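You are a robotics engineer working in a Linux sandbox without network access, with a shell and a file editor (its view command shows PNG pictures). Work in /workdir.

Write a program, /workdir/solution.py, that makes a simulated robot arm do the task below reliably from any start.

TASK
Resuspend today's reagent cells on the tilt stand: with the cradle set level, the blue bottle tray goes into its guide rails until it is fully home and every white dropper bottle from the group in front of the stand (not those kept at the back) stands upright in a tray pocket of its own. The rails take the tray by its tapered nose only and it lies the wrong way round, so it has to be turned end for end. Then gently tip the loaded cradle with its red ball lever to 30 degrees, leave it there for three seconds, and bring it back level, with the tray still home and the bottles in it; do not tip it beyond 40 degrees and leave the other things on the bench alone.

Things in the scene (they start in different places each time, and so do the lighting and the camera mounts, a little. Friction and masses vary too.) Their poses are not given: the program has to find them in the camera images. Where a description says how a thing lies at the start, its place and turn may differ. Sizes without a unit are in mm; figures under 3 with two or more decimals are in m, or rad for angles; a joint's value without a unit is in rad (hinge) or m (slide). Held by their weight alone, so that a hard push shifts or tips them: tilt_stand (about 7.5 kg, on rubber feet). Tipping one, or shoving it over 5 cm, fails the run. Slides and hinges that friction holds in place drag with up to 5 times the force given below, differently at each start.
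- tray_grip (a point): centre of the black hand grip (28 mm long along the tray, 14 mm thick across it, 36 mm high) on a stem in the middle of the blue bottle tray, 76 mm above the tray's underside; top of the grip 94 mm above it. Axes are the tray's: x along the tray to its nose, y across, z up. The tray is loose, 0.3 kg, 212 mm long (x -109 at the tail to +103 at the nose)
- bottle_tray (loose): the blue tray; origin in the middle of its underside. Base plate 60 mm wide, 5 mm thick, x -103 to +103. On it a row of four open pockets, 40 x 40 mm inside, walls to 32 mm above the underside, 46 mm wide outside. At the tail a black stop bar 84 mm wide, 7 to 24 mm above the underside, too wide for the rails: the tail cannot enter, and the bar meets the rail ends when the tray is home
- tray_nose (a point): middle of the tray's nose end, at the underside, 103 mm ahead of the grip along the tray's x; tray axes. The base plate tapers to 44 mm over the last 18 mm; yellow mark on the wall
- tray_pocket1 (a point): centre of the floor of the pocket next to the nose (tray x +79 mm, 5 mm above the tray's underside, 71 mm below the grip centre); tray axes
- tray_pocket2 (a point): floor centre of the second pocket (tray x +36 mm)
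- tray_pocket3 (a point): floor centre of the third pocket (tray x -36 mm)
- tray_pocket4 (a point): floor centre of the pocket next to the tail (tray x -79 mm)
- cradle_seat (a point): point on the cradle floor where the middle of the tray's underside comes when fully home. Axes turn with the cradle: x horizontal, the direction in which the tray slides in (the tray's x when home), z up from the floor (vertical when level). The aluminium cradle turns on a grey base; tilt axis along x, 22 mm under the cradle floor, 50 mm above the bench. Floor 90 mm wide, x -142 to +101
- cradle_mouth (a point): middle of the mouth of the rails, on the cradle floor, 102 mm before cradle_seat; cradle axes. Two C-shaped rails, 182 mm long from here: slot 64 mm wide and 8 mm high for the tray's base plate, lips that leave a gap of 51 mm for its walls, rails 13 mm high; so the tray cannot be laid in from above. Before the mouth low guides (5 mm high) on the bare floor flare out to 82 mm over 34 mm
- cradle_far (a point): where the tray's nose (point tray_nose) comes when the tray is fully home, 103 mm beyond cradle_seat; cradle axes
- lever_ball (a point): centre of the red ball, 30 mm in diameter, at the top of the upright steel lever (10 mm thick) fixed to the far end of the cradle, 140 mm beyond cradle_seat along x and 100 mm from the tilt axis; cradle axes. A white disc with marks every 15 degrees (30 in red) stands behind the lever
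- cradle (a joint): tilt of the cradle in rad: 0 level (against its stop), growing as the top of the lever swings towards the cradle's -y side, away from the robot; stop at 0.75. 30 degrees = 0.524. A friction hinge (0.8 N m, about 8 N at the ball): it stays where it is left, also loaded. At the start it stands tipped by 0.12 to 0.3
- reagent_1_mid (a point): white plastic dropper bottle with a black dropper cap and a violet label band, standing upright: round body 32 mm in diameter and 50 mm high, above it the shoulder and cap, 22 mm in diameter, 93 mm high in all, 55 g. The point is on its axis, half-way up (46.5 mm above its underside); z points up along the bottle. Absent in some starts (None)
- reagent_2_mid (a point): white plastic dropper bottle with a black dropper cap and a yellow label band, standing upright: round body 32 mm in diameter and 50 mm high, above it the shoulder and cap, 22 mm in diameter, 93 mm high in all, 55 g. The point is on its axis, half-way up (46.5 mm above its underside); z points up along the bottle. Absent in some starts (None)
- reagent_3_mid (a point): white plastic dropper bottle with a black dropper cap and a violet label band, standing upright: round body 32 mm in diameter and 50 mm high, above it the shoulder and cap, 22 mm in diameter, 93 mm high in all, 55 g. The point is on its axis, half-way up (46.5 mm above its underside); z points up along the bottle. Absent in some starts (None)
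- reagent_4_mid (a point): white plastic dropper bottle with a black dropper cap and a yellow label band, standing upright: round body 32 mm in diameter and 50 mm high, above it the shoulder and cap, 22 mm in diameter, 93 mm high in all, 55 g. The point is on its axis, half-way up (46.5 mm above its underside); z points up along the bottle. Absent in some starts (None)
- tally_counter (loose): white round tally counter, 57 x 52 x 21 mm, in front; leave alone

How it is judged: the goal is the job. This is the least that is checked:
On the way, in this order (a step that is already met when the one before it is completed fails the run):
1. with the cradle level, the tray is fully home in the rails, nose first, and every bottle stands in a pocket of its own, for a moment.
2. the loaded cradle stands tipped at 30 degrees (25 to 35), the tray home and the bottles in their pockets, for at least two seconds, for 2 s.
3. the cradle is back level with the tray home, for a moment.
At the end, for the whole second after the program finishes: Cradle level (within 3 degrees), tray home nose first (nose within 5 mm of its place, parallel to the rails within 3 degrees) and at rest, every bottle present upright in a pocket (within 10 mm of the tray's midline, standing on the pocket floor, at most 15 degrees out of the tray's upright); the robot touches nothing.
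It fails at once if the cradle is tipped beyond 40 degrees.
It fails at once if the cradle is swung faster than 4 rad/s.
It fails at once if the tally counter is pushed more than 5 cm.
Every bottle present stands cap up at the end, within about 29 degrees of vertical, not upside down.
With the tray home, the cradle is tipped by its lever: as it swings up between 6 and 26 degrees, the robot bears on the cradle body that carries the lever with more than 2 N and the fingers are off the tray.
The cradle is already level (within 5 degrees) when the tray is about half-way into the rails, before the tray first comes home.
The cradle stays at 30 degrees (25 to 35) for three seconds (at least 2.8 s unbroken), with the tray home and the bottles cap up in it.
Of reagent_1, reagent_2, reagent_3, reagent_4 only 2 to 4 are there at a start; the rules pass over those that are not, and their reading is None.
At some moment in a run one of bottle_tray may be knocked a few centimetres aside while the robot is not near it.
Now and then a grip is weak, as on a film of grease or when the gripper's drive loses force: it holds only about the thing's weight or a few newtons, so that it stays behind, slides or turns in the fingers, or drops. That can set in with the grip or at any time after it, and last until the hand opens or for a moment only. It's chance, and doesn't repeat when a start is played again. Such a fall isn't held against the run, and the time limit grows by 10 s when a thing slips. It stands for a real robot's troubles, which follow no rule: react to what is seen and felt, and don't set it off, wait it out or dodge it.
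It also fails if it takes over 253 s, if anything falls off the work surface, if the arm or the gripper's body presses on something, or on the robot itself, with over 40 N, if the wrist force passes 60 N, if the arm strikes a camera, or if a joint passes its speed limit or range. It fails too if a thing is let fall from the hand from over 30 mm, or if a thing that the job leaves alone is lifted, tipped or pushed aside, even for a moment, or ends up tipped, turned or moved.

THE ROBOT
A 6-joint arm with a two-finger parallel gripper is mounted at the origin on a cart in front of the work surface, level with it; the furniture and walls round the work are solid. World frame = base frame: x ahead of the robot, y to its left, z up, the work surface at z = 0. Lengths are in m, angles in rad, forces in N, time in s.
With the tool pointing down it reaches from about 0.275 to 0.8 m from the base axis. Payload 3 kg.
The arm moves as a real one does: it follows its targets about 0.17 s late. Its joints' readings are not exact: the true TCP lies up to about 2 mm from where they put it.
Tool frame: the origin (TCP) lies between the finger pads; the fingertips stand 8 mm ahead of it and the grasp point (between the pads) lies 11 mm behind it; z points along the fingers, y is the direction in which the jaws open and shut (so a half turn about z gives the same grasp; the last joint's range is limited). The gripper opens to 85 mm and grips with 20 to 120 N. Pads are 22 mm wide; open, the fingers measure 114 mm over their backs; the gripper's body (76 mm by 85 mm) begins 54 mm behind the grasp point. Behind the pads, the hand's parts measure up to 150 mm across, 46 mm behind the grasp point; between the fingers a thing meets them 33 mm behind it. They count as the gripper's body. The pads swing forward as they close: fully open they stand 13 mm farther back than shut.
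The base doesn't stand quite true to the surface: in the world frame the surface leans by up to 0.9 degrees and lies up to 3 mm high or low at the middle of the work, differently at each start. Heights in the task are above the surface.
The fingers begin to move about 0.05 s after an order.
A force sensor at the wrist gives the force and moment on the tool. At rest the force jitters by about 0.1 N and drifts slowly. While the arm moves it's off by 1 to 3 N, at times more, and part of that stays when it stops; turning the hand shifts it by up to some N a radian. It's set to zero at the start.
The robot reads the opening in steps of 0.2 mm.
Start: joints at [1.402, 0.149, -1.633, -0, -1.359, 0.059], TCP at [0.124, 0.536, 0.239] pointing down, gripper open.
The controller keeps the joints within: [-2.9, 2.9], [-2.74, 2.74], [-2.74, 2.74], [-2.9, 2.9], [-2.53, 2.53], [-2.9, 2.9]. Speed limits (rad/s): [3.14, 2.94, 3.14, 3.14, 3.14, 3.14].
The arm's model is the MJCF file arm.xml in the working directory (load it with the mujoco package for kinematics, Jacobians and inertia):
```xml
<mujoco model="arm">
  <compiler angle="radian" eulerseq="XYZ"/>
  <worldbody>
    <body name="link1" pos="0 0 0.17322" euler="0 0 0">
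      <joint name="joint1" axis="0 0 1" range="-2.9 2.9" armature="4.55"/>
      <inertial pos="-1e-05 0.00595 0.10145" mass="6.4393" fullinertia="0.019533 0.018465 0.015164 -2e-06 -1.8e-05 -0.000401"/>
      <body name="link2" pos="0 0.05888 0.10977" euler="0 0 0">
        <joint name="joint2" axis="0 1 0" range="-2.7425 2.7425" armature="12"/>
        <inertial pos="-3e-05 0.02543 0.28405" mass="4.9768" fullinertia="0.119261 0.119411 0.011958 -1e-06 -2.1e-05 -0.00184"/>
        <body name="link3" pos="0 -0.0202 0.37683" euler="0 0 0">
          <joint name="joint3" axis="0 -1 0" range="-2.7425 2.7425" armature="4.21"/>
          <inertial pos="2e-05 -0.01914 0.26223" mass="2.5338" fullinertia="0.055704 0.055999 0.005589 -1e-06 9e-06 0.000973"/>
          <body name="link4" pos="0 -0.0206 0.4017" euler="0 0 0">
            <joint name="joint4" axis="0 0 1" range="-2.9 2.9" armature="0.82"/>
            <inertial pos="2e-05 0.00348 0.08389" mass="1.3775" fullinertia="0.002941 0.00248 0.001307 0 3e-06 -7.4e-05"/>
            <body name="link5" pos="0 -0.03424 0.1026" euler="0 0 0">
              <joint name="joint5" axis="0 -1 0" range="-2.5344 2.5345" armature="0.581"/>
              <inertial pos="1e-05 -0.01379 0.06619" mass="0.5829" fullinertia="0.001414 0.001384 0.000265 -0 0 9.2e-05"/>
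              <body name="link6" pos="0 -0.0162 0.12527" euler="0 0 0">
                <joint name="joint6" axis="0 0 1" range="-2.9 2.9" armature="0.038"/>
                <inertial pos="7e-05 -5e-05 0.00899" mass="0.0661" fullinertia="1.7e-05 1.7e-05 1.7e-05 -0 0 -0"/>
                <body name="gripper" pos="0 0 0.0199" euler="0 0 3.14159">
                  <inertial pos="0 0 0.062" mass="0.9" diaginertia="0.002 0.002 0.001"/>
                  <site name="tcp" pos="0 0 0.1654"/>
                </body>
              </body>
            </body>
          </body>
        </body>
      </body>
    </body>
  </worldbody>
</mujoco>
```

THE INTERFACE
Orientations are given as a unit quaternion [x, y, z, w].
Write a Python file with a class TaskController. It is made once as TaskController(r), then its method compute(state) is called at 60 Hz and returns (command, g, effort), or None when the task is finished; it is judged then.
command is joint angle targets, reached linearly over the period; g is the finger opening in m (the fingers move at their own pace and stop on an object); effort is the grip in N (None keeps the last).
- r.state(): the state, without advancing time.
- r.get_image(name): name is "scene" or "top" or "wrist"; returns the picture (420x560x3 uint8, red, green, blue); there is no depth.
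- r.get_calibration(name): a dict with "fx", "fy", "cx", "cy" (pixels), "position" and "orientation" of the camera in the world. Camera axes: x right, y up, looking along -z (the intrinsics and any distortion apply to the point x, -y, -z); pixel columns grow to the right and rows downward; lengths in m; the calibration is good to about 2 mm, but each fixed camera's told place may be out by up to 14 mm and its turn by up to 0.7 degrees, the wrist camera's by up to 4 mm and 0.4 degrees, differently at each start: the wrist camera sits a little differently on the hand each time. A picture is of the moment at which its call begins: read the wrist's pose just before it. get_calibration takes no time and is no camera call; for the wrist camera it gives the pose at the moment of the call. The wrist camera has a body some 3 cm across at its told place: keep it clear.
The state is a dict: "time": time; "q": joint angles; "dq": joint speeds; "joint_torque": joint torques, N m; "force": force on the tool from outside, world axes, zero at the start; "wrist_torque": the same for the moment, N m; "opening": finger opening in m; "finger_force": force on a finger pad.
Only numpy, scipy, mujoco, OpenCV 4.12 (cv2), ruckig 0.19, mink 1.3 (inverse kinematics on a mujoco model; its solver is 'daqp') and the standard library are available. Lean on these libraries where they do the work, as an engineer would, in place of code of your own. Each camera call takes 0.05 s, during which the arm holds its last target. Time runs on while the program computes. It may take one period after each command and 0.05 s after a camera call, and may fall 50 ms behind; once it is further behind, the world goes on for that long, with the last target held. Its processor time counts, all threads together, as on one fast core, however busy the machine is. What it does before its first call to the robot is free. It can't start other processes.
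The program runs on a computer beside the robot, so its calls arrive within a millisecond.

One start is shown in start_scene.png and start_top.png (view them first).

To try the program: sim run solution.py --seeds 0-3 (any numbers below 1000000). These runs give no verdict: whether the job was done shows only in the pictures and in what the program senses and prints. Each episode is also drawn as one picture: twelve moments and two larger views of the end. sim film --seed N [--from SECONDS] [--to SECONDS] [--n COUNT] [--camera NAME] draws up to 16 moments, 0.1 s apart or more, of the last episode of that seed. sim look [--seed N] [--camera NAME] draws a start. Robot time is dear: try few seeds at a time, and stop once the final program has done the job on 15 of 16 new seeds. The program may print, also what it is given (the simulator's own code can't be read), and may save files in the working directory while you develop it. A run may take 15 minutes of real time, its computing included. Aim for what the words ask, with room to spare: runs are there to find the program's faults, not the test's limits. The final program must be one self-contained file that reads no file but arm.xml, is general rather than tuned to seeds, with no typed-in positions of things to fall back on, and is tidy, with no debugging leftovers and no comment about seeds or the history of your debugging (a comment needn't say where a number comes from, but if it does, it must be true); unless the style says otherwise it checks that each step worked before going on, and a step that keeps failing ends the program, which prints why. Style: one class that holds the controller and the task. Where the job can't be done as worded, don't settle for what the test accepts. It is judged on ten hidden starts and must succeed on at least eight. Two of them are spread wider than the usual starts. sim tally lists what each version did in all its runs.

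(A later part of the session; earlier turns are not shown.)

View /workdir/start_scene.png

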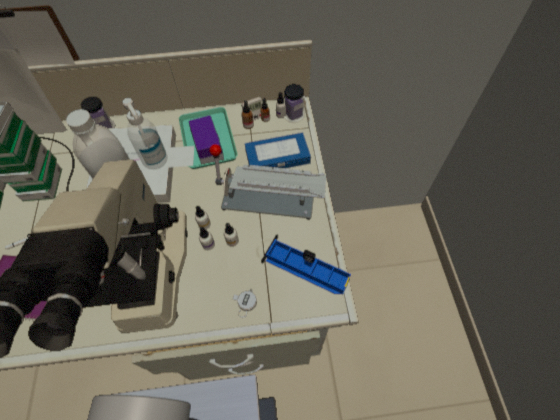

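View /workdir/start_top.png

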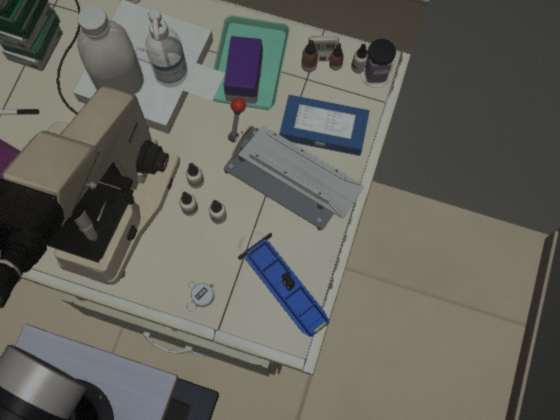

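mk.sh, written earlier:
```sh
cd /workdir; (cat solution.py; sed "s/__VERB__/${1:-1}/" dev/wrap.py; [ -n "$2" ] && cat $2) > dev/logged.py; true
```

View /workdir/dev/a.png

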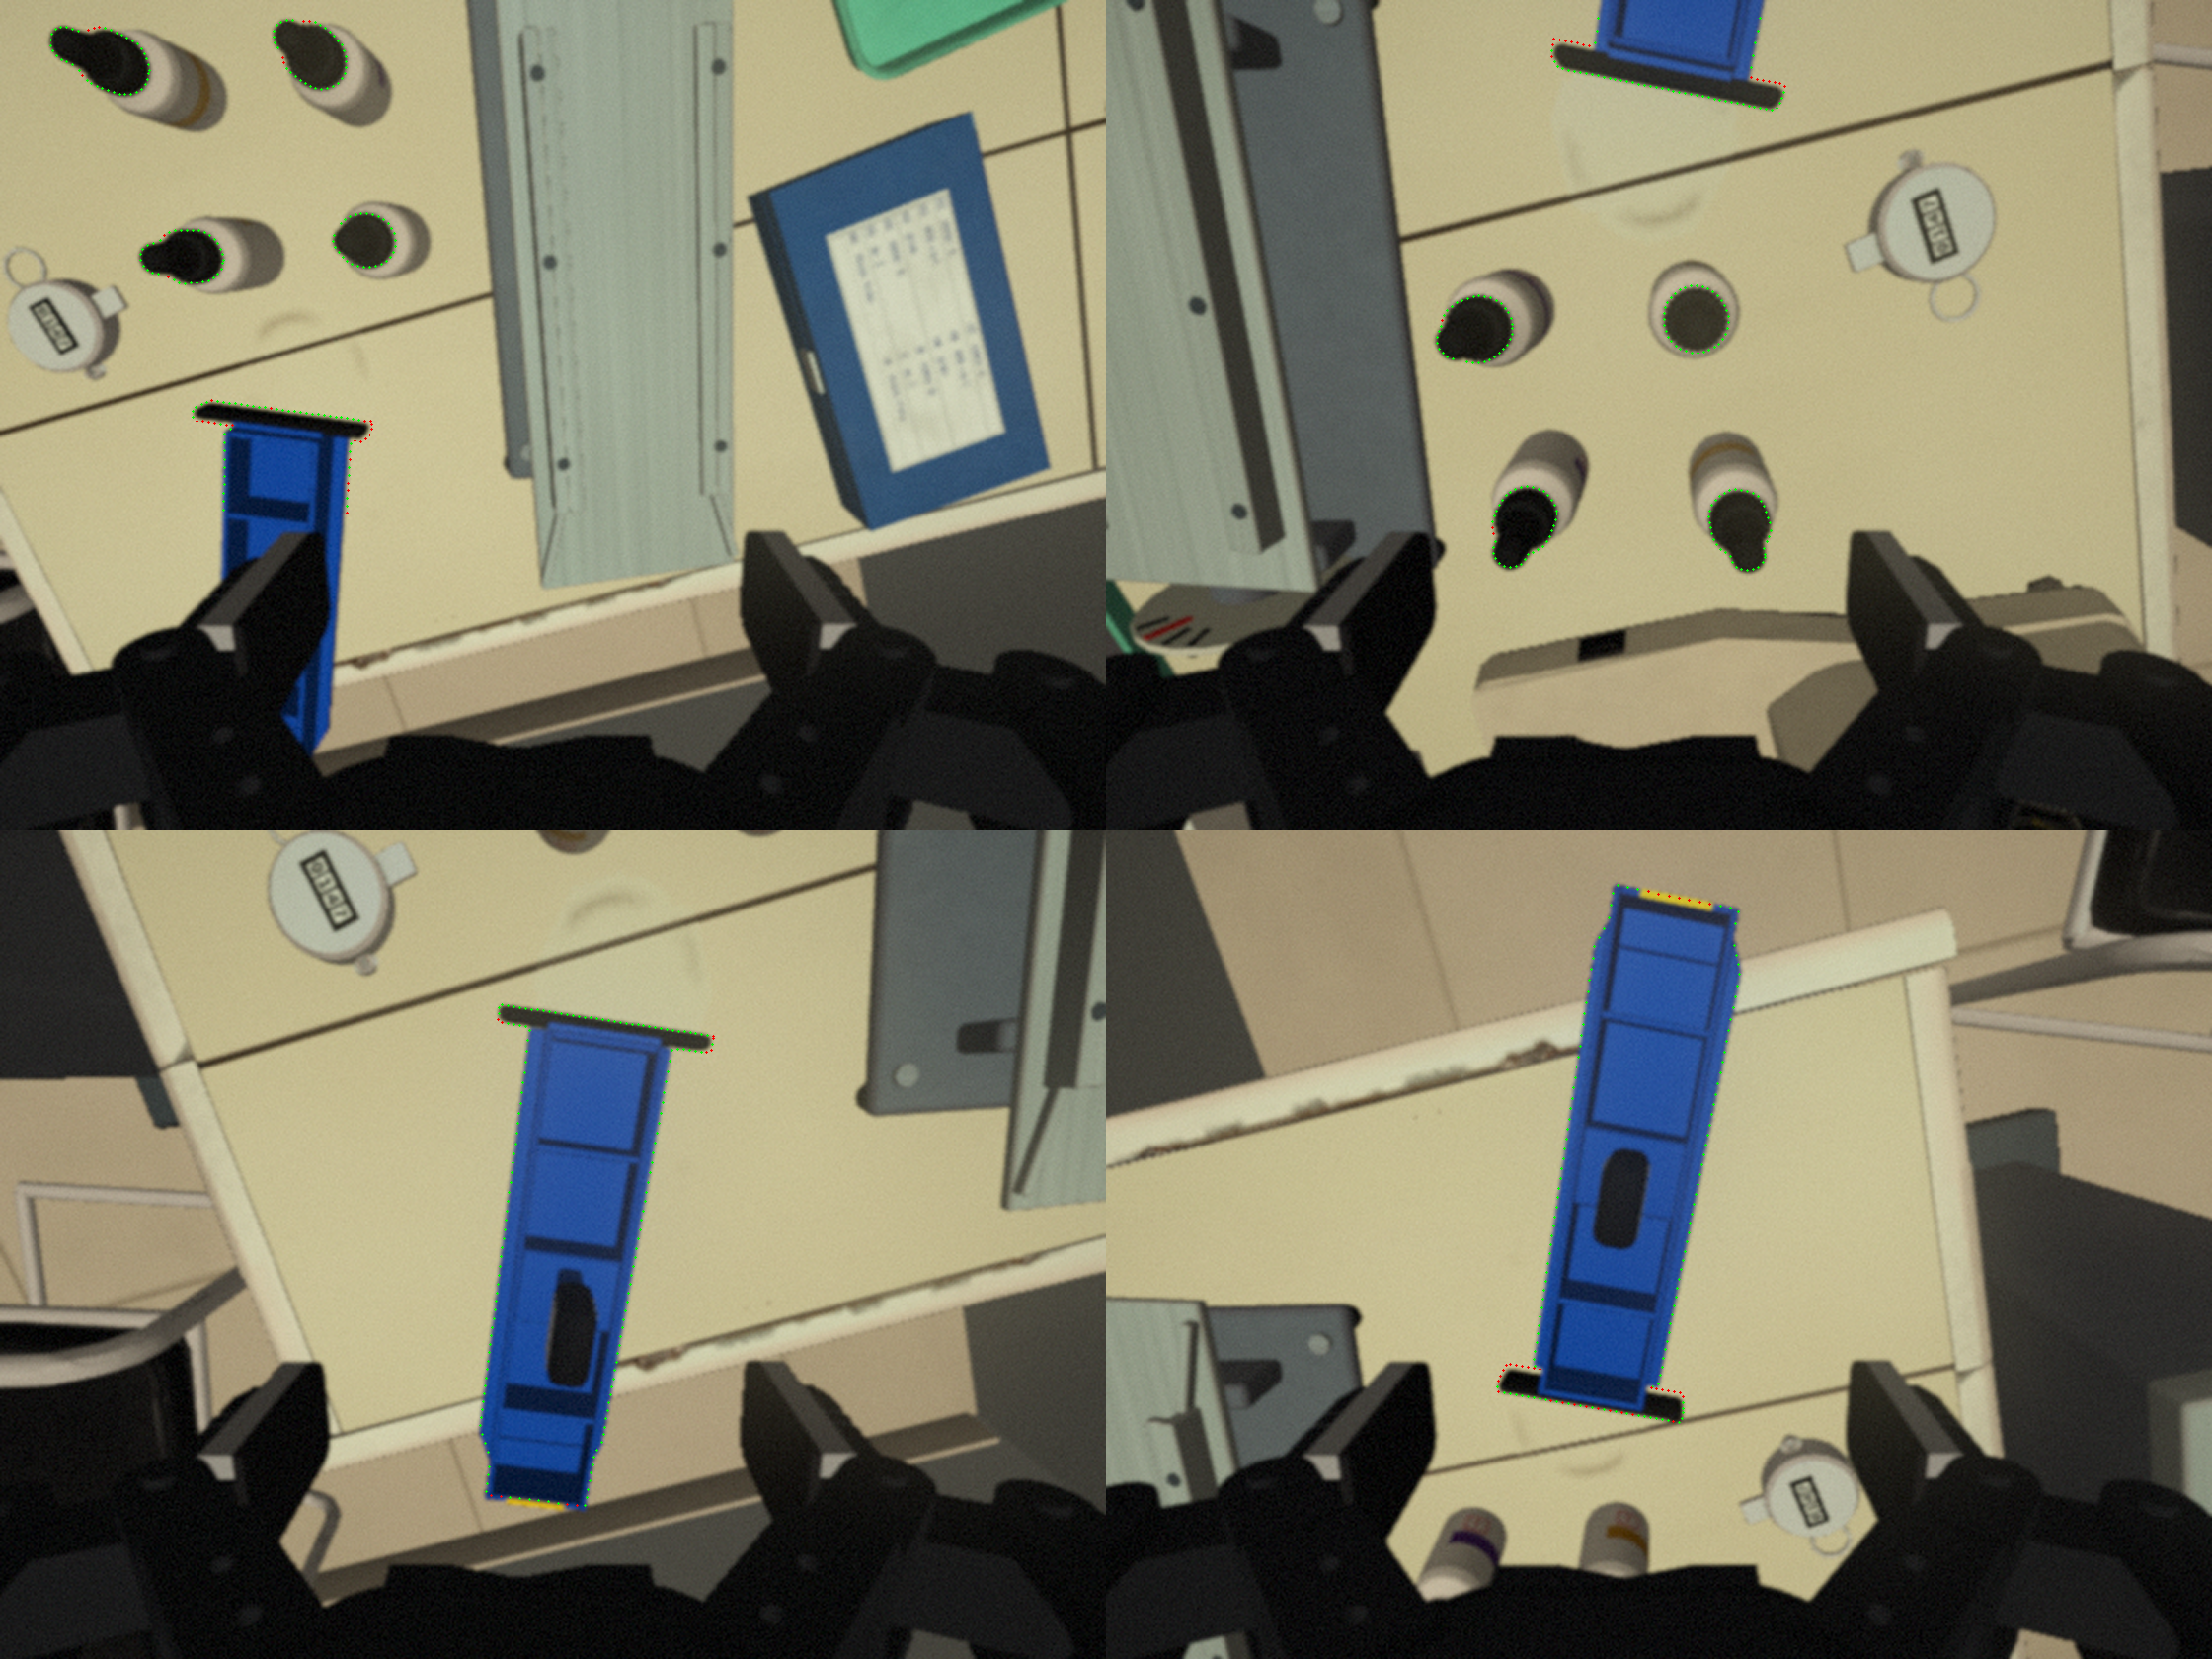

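```bash
cd /workdir; python - <<'E'
s=open('solution.py').read()
s=s.replace("(-0.042, 0.042), (0.007, 0.024)), \"black\")","(-0.0415, 0.0415), (0.014, 0.023)), \"black\")")
s=s.replace("lathe((0.0105, 0.057), (0.0105, 0.069))","lathe((0.0106, 0.0585), (0.0106, 0.066))").replace("lathe((0.0068, 0.069), (0.0055, 0.089), (0.003, 0.0925))","lathe((0.0078, 0.066), (0.0054, 0.0902), (0.0033, 0.093))")
open('solution.py','w').write(s)
E
sh dev/mk.sh; time sim run dev/logged.py --seeds 1
```

```text
seed 1: stopped at 16.42 s: the program stopped with an error, or used up its computing time (16.42 s, 0.12 s of it while the program computed)
  peaks (forces smoothed over 0.04 s; joint_speed as a share of its limit): {'wrist_N': 2.25, 'joint_speed': 0.49}
  printed:
    Traceback (most recent call last):
      File "/workdir/dev/logged.py", line 1049, in compute
        o=super().compute(st)
      File "/workdir/dev/logged.py", line 124, in compute
        next(self.task)
        ~~~~^^^^^^^^^^^
      File "/workdir/dev/logged.py", line 146, in _run
        yield from step()
      File "/workdir/dev/logged.py", line 189, in _level_cradle
        yield from self._grip_lever()
      File "/workdir/dev/logged.py", line 218, in _grip_lever
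        goal = self.cradle @ self._first_reachable(grasps, stations)
                             ~~~~~~~~~~~~~~~~~~~~~^^^^^^^^^^^^^^^^^^
      File "/workdir/dev/logged.py", line 891, in _first_reachable
        for grasp in grasps:
                     ^^^^^^
      File "/workdir/dev/logged.py", line 215, in <genexpr>
        grasps = (pose(BALL, "XZYX", (-TIP_ANGLE / 2, np.pi, lean, np.pi)) @ pose((0, 0, 0.006))
                  ~~~~^^^^^^^^^^^^^^^^^^^^^^^^^^^^^^^^^^^^^^^^^^^^^^^^^^^^
      File "/workdir/dev/logged.py", line 28, in pose
        frame[:3, :3] = Rotation.from_euler(axes, angles).as_matrix()
                        ~~~~~~~~~~~~~~~~~~~^^^^^^^^^^^^^^
      File "scipy/spatial/transform/_rotation.pyx", line 1413, in scipy.spatial.transform._rotation.Rotation.from_euler
    ValueError: Expected axis specification to be a non-empty string of upto 3 characters, got XZYX
    /workdir/dev/runs/120567
    16.4 #7 stand [ 603.2 -200.7   71.8    8.3    7.    78.2] tilt 0.175 mount [ 2.2 -1.5 -2.2 -0.1  0.  -0. ] ball [ 0.6351 -0.0512  0.148 ] [ 0.6447 -0.0661  0.1482]
seed 1 drawn, picture: /workdir/pics/film_8_1.png
1 run

real	0m37.900s
user	0m0.033s
sys	0m0.008s
```

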